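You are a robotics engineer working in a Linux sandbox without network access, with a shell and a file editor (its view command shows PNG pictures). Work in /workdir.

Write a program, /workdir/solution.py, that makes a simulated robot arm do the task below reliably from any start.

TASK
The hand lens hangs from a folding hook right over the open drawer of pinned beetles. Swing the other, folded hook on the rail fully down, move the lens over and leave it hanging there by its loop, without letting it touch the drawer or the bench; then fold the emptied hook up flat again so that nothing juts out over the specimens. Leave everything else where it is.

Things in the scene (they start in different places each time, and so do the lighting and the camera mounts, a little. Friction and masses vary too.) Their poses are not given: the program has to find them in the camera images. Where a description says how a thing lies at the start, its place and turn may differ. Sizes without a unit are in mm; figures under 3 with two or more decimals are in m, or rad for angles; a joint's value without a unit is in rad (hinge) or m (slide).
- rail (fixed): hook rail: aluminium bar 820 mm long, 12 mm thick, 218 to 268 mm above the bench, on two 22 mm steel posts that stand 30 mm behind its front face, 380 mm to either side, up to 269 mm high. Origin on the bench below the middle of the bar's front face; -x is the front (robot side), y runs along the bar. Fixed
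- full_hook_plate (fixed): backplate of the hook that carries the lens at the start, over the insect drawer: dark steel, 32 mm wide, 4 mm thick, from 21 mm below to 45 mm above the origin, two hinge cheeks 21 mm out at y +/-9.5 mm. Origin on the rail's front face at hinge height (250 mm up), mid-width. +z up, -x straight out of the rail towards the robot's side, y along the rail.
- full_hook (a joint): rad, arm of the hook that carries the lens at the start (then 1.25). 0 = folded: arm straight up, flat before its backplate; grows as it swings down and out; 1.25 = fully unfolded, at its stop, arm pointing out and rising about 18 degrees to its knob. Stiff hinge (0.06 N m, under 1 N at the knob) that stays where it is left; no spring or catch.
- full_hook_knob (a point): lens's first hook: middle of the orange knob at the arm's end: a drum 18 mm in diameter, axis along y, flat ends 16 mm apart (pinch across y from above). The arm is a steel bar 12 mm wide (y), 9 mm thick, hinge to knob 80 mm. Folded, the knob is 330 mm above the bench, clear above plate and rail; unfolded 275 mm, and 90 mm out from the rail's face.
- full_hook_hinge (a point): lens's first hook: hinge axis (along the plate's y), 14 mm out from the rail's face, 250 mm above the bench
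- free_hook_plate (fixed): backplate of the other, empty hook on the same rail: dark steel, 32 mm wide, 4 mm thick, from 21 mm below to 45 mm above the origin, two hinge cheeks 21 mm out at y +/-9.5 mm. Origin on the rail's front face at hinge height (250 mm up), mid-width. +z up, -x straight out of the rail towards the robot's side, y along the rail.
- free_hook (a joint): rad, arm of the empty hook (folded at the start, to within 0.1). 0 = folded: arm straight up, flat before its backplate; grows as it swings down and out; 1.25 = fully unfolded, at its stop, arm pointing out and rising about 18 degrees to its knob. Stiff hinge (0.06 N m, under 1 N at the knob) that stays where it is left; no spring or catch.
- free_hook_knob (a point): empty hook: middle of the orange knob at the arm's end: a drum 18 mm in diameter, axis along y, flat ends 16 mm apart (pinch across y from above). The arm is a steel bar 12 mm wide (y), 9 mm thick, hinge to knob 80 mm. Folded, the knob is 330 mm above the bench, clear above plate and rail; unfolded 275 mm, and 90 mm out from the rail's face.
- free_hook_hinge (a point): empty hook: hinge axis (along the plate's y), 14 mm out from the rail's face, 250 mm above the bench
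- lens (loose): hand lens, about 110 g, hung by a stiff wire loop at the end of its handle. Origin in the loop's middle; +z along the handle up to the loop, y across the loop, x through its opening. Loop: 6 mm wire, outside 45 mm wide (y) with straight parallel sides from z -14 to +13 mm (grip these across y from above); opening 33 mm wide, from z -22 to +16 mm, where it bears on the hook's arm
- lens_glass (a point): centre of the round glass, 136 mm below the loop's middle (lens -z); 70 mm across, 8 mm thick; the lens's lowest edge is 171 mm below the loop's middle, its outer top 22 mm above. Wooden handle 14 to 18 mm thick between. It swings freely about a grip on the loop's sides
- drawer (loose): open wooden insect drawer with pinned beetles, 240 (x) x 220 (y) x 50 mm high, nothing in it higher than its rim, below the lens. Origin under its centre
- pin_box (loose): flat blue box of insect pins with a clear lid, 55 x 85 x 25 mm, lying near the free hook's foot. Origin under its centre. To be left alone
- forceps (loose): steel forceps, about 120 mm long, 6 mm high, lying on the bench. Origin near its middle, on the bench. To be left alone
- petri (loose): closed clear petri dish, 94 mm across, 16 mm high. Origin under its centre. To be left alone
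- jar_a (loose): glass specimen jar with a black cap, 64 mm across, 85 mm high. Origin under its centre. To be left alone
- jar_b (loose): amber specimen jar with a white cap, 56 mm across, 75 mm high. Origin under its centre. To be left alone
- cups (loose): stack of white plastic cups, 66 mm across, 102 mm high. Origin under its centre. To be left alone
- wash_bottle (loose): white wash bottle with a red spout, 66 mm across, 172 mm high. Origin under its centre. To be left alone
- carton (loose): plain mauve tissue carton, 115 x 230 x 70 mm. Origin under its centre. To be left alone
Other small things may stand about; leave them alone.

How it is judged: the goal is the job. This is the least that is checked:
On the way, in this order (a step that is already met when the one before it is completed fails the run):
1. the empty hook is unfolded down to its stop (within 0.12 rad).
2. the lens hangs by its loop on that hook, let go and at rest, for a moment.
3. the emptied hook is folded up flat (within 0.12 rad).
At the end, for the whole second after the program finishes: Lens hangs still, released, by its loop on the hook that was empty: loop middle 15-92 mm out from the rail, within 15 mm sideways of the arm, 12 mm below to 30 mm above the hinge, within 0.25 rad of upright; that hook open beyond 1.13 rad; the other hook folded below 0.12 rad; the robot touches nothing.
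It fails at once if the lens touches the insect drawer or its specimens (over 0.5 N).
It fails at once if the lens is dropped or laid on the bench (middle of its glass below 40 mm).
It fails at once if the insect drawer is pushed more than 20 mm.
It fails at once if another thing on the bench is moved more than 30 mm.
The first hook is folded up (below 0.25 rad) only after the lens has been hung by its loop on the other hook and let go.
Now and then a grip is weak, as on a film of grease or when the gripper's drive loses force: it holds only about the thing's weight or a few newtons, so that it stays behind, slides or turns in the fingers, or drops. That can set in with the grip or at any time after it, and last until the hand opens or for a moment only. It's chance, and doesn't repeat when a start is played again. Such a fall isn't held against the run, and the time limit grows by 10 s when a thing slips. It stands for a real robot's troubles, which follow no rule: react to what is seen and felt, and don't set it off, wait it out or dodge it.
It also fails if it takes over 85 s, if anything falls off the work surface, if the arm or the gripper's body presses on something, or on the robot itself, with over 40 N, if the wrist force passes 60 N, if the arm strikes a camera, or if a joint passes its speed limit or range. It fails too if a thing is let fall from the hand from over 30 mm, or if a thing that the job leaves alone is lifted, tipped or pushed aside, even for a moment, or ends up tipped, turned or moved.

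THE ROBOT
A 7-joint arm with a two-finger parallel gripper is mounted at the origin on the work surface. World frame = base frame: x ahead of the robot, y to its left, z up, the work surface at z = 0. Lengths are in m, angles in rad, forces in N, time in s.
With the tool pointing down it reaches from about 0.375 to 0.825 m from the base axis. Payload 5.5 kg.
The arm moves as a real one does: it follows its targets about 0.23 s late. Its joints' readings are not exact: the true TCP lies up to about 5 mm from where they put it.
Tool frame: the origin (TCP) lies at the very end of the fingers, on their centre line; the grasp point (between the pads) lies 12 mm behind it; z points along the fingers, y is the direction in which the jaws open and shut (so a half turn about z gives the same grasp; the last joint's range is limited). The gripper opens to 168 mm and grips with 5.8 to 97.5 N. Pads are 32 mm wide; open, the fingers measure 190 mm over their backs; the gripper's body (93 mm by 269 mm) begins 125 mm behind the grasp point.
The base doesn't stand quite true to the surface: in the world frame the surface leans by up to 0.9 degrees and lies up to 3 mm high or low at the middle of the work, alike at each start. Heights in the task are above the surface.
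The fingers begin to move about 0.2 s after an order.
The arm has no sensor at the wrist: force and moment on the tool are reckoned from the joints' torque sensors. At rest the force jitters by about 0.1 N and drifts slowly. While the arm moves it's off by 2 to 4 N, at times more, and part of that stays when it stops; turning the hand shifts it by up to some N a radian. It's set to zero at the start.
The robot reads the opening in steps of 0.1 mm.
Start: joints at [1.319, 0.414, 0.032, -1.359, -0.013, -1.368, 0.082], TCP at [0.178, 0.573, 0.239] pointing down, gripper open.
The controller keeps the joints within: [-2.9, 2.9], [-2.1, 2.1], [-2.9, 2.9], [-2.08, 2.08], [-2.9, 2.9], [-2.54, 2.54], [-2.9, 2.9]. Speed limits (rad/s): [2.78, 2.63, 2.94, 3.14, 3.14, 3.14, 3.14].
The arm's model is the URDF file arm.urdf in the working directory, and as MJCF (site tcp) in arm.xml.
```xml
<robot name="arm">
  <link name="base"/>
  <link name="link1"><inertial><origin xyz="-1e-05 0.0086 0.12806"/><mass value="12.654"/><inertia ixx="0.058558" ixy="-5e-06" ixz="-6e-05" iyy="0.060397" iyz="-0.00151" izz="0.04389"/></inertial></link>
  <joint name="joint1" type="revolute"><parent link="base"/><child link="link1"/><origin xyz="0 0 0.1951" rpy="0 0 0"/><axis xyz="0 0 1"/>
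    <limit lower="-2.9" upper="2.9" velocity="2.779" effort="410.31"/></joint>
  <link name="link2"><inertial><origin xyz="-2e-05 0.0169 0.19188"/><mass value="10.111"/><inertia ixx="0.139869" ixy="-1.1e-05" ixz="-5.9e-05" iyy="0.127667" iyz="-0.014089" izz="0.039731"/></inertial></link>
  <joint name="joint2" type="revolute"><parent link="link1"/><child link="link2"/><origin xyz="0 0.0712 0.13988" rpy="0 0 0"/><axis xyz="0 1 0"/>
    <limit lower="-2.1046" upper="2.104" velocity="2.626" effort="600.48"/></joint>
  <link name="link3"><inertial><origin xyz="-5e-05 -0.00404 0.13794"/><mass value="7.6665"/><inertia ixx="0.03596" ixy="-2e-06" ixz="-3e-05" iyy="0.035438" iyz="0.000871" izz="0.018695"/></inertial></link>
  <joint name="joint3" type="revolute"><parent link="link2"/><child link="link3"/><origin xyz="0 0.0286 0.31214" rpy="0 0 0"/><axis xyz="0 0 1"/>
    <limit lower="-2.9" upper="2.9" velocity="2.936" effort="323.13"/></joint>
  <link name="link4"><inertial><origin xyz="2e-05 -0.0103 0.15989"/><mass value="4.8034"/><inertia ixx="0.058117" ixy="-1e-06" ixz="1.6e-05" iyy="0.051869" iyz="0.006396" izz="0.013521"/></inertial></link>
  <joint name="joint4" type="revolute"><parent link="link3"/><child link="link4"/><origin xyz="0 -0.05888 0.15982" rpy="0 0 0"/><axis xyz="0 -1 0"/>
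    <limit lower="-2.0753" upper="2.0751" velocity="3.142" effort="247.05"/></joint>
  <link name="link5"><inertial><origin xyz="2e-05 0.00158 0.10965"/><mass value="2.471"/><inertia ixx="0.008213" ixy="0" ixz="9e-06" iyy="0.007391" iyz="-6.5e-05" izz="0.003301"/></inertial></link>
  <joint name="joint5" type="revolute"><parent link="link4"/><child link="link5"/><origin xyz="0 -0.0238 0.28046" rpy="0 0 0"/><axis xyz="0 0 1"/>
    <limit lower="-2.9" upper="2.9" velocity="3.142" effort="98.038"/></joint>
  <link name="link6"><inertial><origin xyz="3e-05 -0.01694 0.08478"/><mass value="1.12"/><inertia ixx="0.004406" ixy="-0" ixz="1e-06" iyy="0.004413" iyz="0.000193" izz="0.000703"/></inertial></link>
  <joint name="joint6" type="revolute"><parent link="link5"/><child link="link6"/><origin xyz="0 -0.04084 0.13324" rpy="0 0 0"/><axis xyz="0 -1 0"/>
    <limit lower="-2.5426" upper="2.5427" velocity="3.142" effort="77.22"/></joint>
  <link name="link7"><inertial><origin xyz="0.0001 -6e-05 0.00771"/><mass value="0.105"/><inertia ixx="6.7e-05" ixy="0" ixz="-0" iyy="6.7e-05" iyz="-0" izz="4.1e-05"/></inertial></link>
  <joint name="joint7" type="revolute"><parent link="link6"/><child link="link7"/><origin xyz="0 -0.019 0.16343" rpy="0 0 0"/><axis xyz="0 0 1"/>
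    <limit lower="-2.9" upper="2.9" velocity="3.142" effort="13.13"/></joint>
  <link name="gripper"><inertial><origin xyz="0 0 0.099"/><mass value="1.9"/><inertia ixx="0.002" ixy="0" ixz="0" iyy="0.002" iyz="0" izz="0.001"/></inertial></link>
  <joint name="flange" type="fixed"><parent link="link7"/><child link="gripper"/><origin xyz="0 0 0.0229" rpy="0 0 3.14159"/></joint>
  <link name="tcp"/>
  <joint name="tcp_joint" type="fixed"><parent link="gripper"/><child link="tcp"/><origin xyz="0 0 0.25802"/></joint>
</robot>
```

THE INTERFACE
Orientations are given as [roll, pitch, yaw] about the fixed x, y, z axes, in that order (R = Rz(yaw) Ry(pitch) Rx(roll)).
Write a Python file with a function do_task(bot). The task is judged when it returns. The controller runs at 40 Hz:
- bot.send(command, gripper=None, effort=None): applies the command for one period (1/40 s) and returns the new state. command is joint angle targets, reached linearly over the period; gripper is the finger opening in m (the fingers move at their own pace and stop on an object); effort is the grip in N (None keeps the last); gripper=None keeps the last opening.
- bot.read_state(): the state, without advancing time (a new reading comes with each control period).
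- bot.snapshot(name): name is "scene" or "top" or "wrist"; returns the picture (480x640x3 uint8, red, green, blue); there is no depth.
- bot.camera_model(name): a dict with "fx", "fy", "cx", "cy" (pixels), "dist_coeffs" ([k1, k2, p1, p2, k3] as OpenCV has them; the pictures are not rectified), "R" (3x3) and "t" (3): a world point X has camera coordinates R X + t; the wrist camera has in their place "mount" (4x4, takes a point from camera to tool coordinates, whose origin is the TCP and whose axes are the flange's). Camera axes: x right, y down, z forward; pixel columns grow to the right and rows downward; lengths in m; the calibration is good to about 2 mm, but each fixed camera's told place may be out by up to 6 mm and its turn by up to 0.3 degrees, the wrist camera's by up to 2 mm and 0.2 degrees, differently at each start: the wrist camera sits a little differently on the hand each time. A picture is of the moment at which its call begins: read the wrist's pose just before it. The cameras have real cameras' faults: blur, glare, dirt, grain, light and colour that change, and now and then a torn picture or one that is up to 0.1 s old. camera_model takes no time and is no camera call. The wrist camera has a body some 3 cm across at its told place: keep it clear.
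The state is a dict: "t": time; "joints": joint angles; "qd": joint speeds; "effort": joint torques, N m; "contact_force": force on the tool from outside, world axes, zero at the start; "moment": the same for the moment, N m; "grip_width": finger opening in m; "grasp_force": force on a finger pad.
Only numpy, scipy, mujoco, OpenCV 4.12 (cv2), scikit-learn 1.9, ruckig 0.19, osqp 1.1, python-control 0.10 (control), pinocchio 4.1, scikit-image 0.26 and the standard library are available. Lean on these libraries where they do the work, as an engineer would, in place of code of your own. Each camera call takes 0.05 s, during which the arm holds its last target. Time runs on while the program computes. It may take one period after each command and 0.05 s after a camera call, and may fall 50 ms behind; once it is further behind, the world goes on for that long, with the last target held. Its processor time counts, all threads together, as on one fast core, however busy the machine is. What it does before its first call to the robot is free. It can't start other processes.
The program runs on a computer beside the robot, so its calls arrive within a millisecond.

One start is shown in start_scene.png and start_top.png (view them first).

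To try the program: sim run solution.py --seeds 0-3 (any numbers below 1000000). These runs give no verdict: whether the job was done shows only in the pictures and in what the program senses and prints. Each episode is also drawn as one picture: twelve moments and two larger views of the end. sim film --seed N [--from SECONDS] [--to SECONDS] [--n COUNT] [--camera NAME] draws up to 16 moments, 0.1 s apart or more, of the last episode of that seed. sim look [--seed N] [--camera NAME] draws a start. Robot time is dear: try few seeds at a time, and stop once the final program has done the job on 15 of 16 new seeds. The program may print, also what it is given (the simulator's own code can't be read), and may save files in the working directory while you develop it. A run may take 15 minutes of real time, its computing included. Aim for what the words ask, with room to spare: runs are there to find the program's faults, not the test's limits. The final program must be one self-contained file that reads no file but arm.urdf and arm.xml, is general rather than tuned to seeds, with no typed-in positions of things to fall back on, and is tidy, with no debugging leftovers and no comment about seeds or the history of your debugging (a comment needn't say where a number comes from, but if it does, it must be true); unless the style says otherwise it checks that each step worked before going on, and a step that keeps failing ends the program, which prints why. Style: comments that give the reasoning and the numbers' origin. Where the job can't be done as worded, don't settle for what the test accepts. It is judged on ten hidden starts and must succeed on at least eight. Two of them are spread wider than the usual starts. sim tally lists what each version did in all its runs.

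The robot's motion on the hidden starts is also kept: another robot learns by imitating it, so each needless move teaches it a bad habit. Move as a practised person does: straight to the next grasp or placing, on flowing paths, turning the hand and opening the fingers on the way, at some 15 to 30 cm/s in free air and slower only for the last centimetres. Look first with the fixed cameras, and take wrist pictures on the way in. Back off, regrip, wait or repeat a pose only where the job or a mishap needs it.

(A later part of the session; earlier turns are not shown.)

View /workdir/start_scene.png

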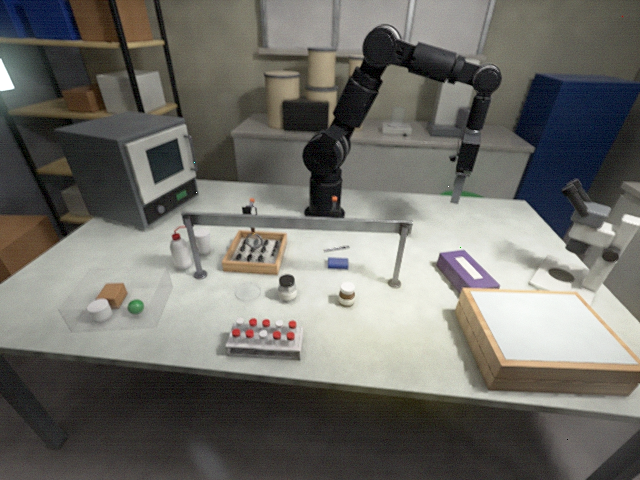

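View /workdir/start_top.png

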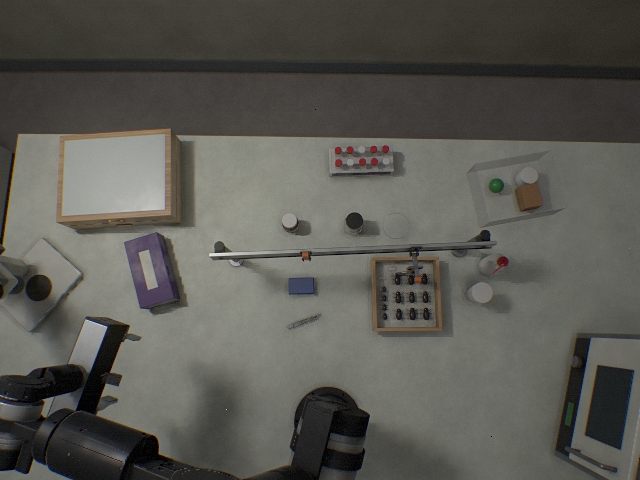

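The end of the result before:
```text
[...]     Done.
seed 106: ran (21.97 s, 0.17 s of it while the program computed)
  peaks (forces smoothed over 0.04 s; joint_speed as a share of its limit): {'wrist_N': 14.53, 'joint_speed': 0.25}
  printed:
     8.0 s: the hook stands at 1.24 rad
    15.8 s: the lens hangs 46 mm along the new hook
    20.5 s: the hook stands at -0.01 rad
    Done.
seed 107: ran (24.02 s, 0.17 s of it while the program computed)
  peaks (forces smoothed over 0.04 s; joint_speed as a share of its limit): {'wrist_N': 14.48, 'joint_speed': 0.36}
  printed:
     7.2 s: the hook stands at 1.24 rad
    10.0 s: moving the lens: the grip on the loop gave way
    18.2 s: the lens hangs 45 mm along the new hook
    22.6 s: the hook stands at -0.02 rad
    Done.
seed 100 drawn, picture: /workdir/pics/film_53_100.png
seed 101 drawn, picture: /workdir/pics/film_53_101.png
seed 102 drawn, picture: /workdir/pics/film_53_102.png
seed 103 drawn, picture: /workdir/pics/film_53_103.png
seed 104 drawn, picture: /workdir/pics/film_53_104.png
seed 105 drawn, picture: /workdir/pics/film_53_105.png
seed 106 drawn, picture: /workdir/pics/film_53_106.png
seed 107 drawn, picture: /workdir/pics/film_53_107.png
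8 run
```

```bash
cd /workdir; sim run solution.py --seeds 108-115 | grep -v drawn; cat > /tmp/end.py <<'E'
import cv2,glob,numpy as np,sys
for n,rg in (('A',range(100,108)),('B',range(108,116))):
    ims=[]
    for s in rg:
        im=cv2.imread(sorted(glob.glob('/workdir/pics/film_*_%d.png'%s))[-1])
        a=np.hstack([cv2.resize(im[450:675,900:1200][70:160,60:220],(450,253),interpolation=cv2.INTER_CUBIC),cv2.resize(im[780:1033,0:600],(600,253))[:,:]]);cv2.putText(a,str(s),(5,20),0,.7,(0,255,255),2);ims.append(a)
    cv2.imwrite('/tmp/end%s.png'%n,np.vstack([np.hstack(ims[i:i+2]) for i in range(0,8,2)]))
E
python /tmp/end.py
```

View /tmp/endA.png

View /tmp/endB.png

```text
seed 108: ran (19.97 s, 0.24 s of it while the program computed)
  peaks (forces smoothed over 0.04 s; joint_speed as a share of its limit): {'wrist_N': 12.12, 'joint_speed': 0.24}
  printed:
     6.8 s: the hook stands at 1.24 rad
    14.1 s: the lens hangs 45 mm along the new hook
    18.5 s: the hook stands at -0.02 rad
    Done.
seed 109: ran (21.31 s, 0.48 s of it while the program computed)
  peaks (forces smoothed over 0.04 s; joint_speed as a share of its limit): {'wrist_N': 15.01, 'joint_speed': 0.27}
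  printed:
     7.9 s: the hook stands at 1.24 rad
    15.5 s: the lens hangs 44 mm along the new hook
    19.8 s: the hook stands at -0.02 rad
    Done.
seed 110: ran (22.35 s, 0.1 s of it while the program computed)
  peaks (forces smoothed over 0.04 s; joint_speed as a share of its limit): {'wrist_N': 15.67, 'joint_speed': 0.23}
  printed:
     8.0 s: the hook stands at 1.23 rad
    16.0 s: the lens hangs 45 mm along the new hook
    20.9 s: the hook stands at -0.01 rad
    Done.
seed 111: ran (21.86 s, 0.26 s of it while the program computed)
  peaks (forces smoothed over 0.04 s; joint_speed as a share of its limit): {'wrist_N': 14.5, 'joint_speed': 0.25}
  printed:
     8.1 s: the hook stands at 1.24 rad
    15.8 s: the lens hangs 44 mm along the new hook
    20.4 s: the hook stands at -0.01 rad
    Done.
seed 112: ran (20.7 s)
  peaks (forces smoothed over 0.04 s; joint_speed as a share of its limit): {'wrist_N': 15.05, 'joint_speed': 0.25}
  printed:
     7.2 s: the hook stands at 1.25 rad
    14.7 s: the lens hangs 46 mm along the new hook
    19.3 s: the hook stands at -0.02 rad
    Done.
seed 113: ran (20.85 s)
  peaks (forces smoothed over 0.04 s; joint_speed as a share of its limit): {'wrist_N': 12.46, 'joint_speed': 0.28}
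  printed:
     6.7 s: the hook stands at 1.24 rad
    14.6 s: the lens hangs 45 mm along the new hook
    19.4 s: the hook stands at -0.02 rad
    Done.
seed 114: ran (22.46 s, 0.11 s of it while the program computed)
  peaks (forces smoothed over 0.04 s; joint_speed as a share of its limit): {'wrist_N': 15.46, 'joint_speed': 0.26}
  printed:
     8.1 s: the hook stands at 1.24 rad
    16.2 s: the lens hangs 46 mm along the new hook
    21.0 s: the hook stands at -0.01 rad
    Done.
seed 115: ran (20.52 s, 0.33 s of it while the program computed)
  peaks (forces smoothed over 0.04 s; joint_speed as a share of its limit): {'wrist_N': 10.55, 'joint_speed': 0.24}
  printed:
     7.1 s: the hook stands at 1.24 rad
    14.5 s: the lens hangs 46 mm along the new hook
    19.1 s: the hook stands at -0.03 rad
    Done.
8 run
```

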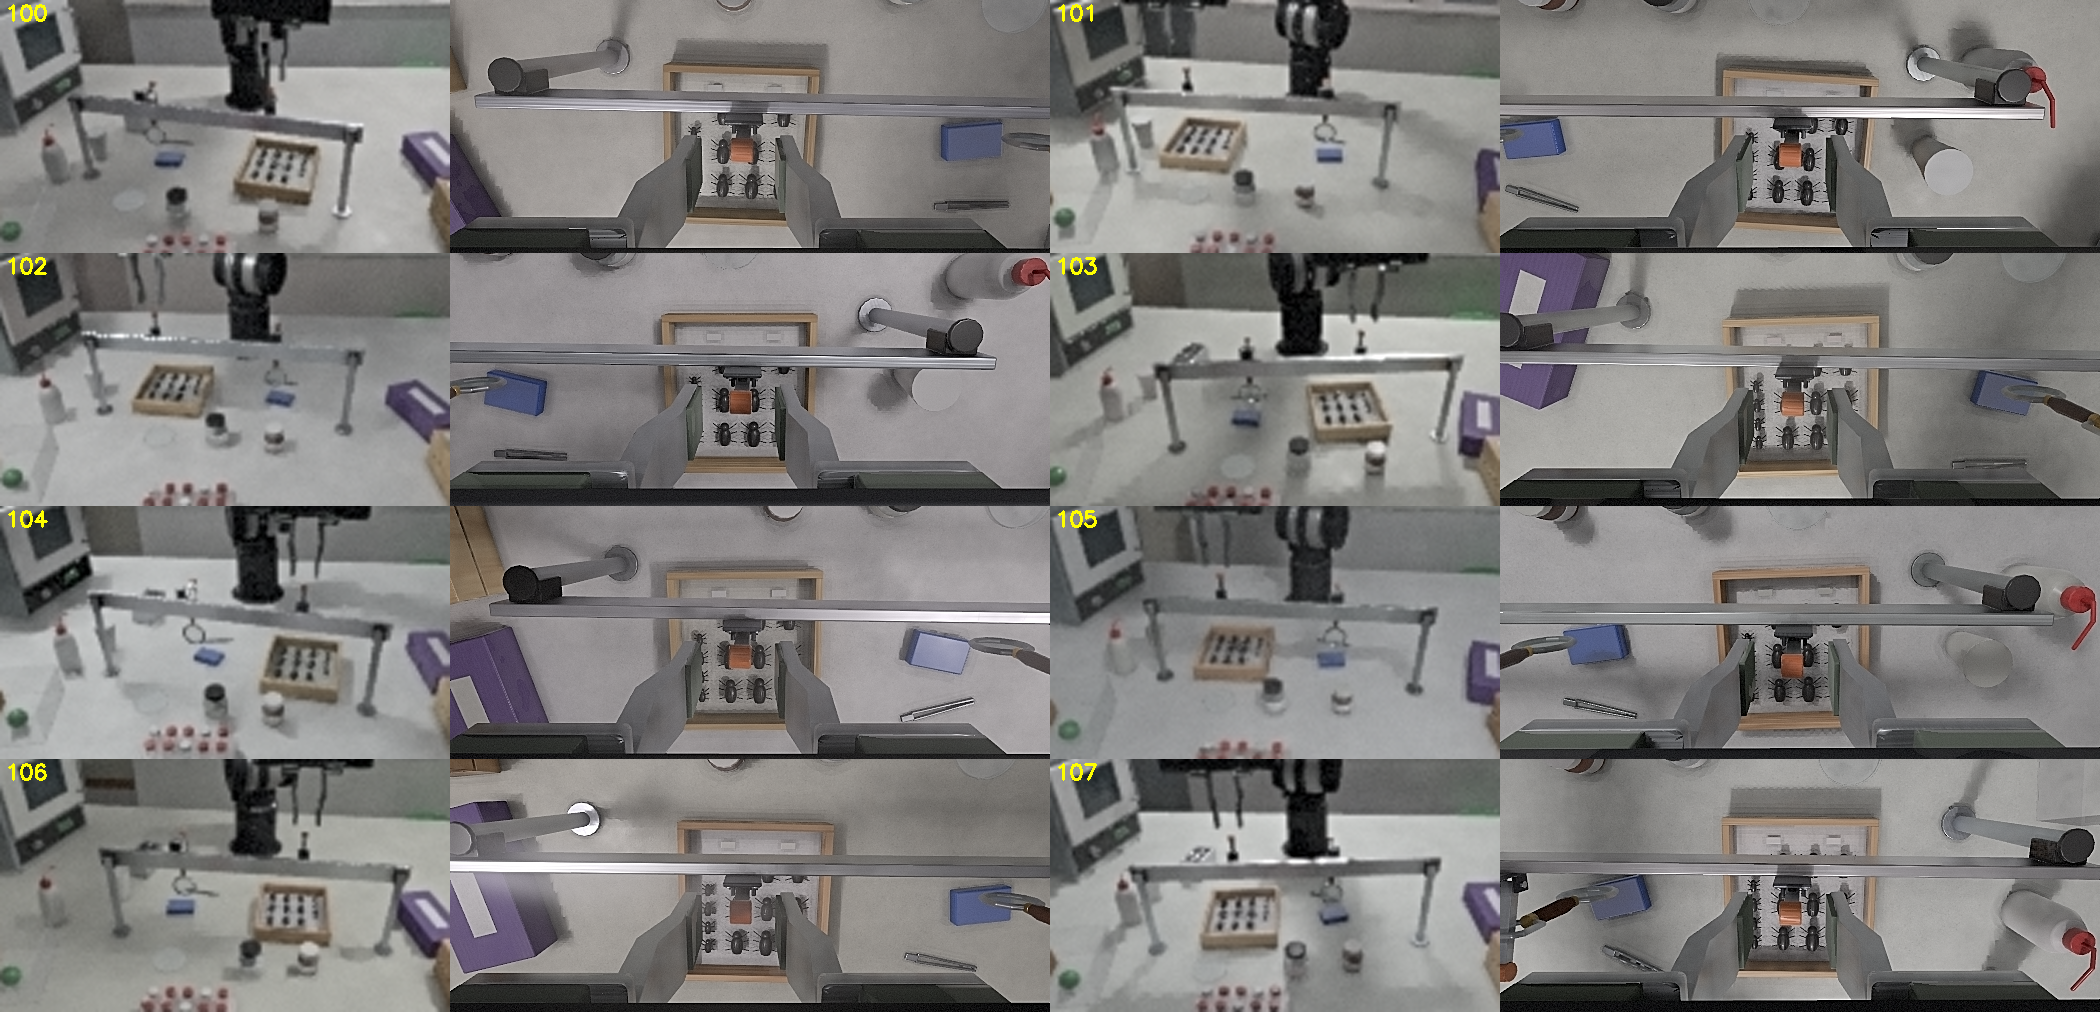

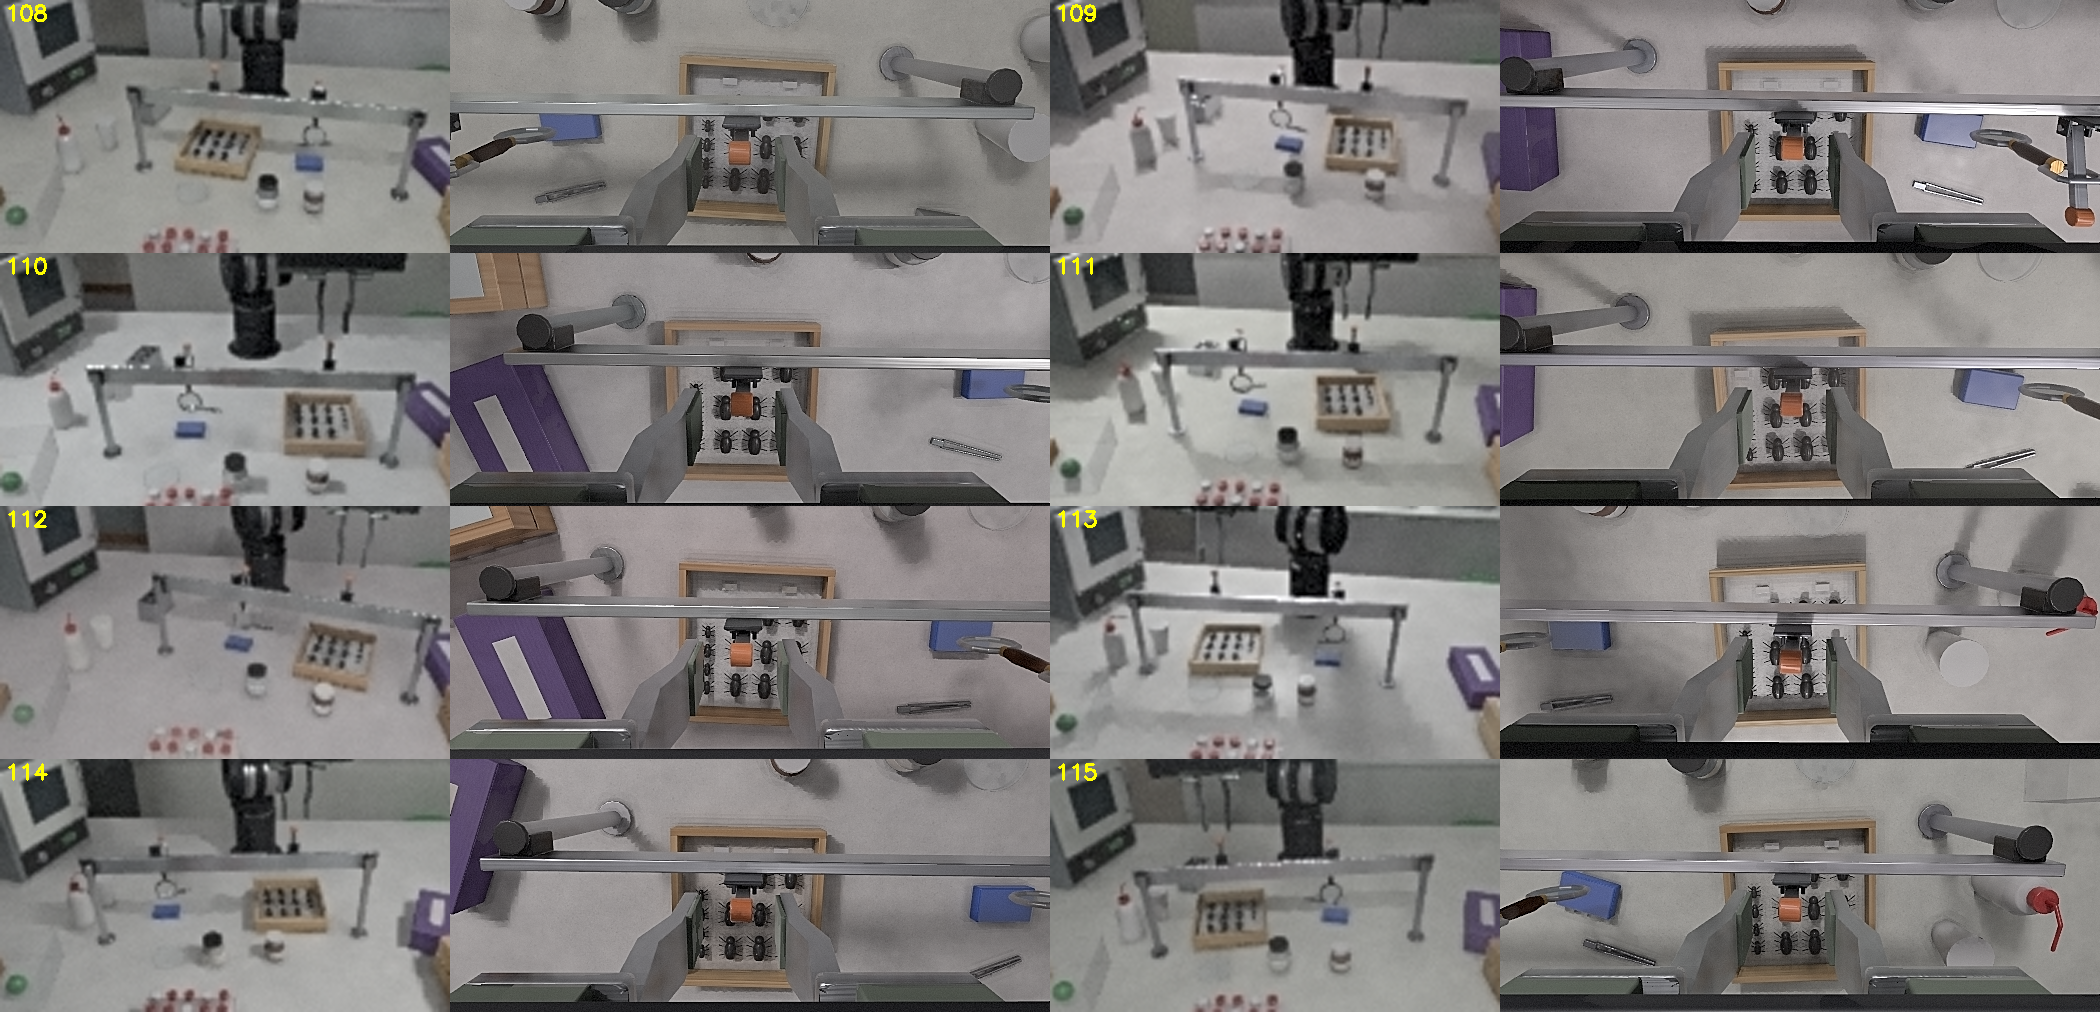

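```bash
cd /workdir; sim film --seed 107 --from 23.0 --to 24.0 --n 8 --camera wrist; sim film --seed 109 --from 20.3 --to 21.3 --n 8 --camera wrist; python -c "
import cv2,glob,numpy as np
cv2.imwrite('/tmp/s.png',np.vstack([cv2.imread(glob.glob('pics/part_*%d*'%s)[0]) for s in (107,109)]))"; sim tally solution.py; rm -rf dev.py fly.py inj1.py inj2.py probe.py data src __pycache__; ls; grep -nE "seed|dbg|LOG|pickle" solution.py
```

View /tmp/s.png

```text
picture: /workdir/pics/part_1_107.png
picture: /workdir/pics/part_2_109.png
versions 1-2: 18 runs
version 3, fly.py: 2 runs, on seeds 0-1; peak wrist force 3 N, highest fall 0 mm, largest shift of a thing to be left alone 0 mm
version 4, dev.py: 2 runs, on seeds 0-1; peak wrist force 18 N, highest fall 0 mm, largest shift of a thing to be left alone 0 mm
version 5, dev.py: 4 runs, on seeds 2-5; peak wrist force 20 N, highest fall 1 mm, largest shift of a thing to be left alone 0 mm
version 6, dev.py: 4 runs, on seeds 6-9; peak wrist force 15 N, highest fall 1 mm, largest shift of a thing to be left alone 0 mm
version 7, dev.py: 8 runs, on seeds 10-17; peak wrist force 17 N, highest fall 0 mm, largest shift of a thing to be left alone 0 mm
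version 8, inj1.py: 1 runs, on seeds 18; peak wrist force 12 N, highest fall 1 mm, largest shift of a thing to be left alone 0 mm
version 9, inj2.py: 2 runs, on seeds 19-20; peak wrist force 9 N, highest fall 106 mm, largest shift of a thing to be left alone 2 mm
version 10, inj1.py: 1 runs, on seeds 21; peak wrist force 21 N, highest fall 197 mm, largest shift of a thing to be left alone 1 mm
version 11, inj2.py: 1 runs, on seeds 22; peak wrist force 31 N, highest fall 0 mm, largest shift of a thing to be left alone 0 mm
version 12, inj1.py: 1 runs, on seeds 21; peak wrist force 13 N, highest fall 2 mm, largest shift of a thing to be left alone 0 mm
version 13, inj2.py: 1 runs, on seeds 22; peak wrist force 15 N, highest fall 0 mm, largest shift of a thing to be left alone 0 mm
version 14, solution.py as it stands: 16 runs, on seeds 100-115; peak wrist force 16 N, highest fall 0 mm, largest shift of a thing to be left alone 0 mm
arm.urdf
arm.xml
pics
solution.py
start_scene.png
start_top.png
```

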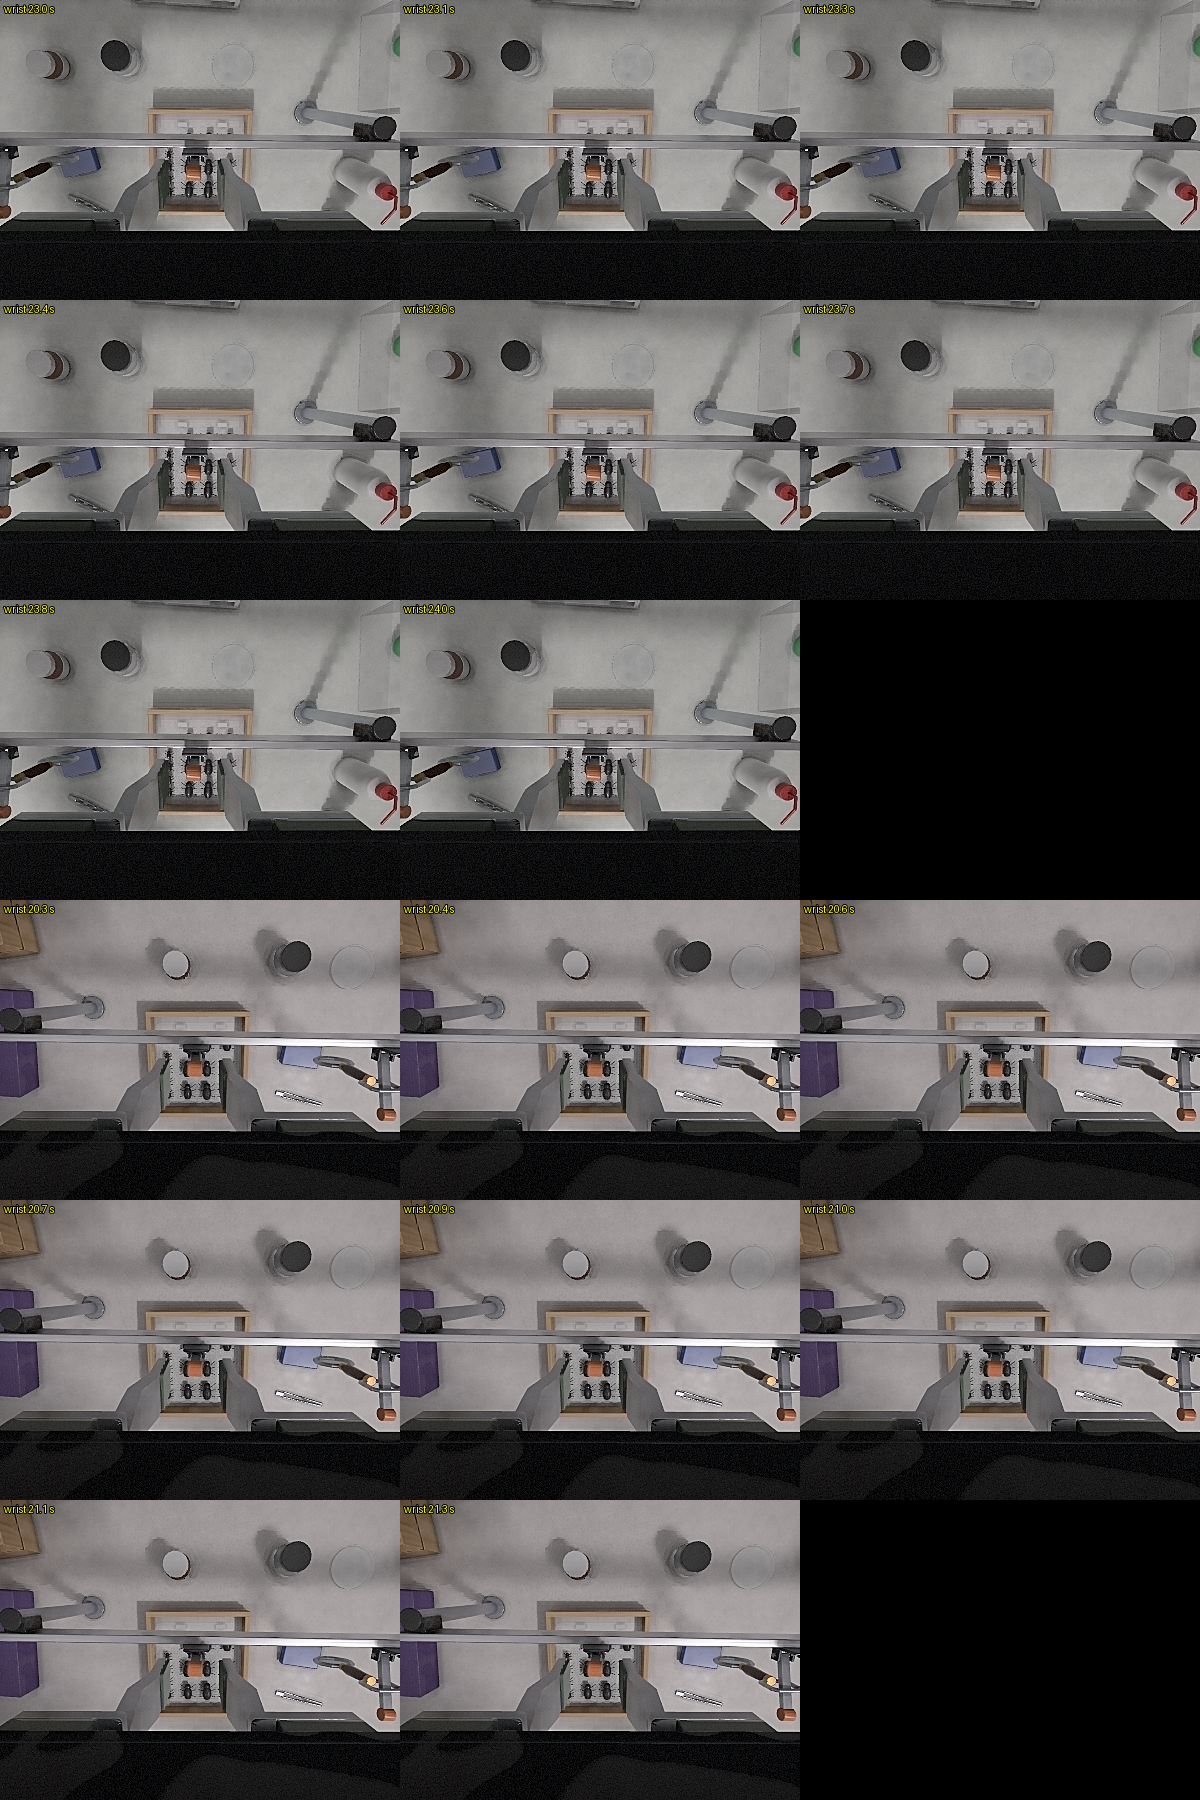

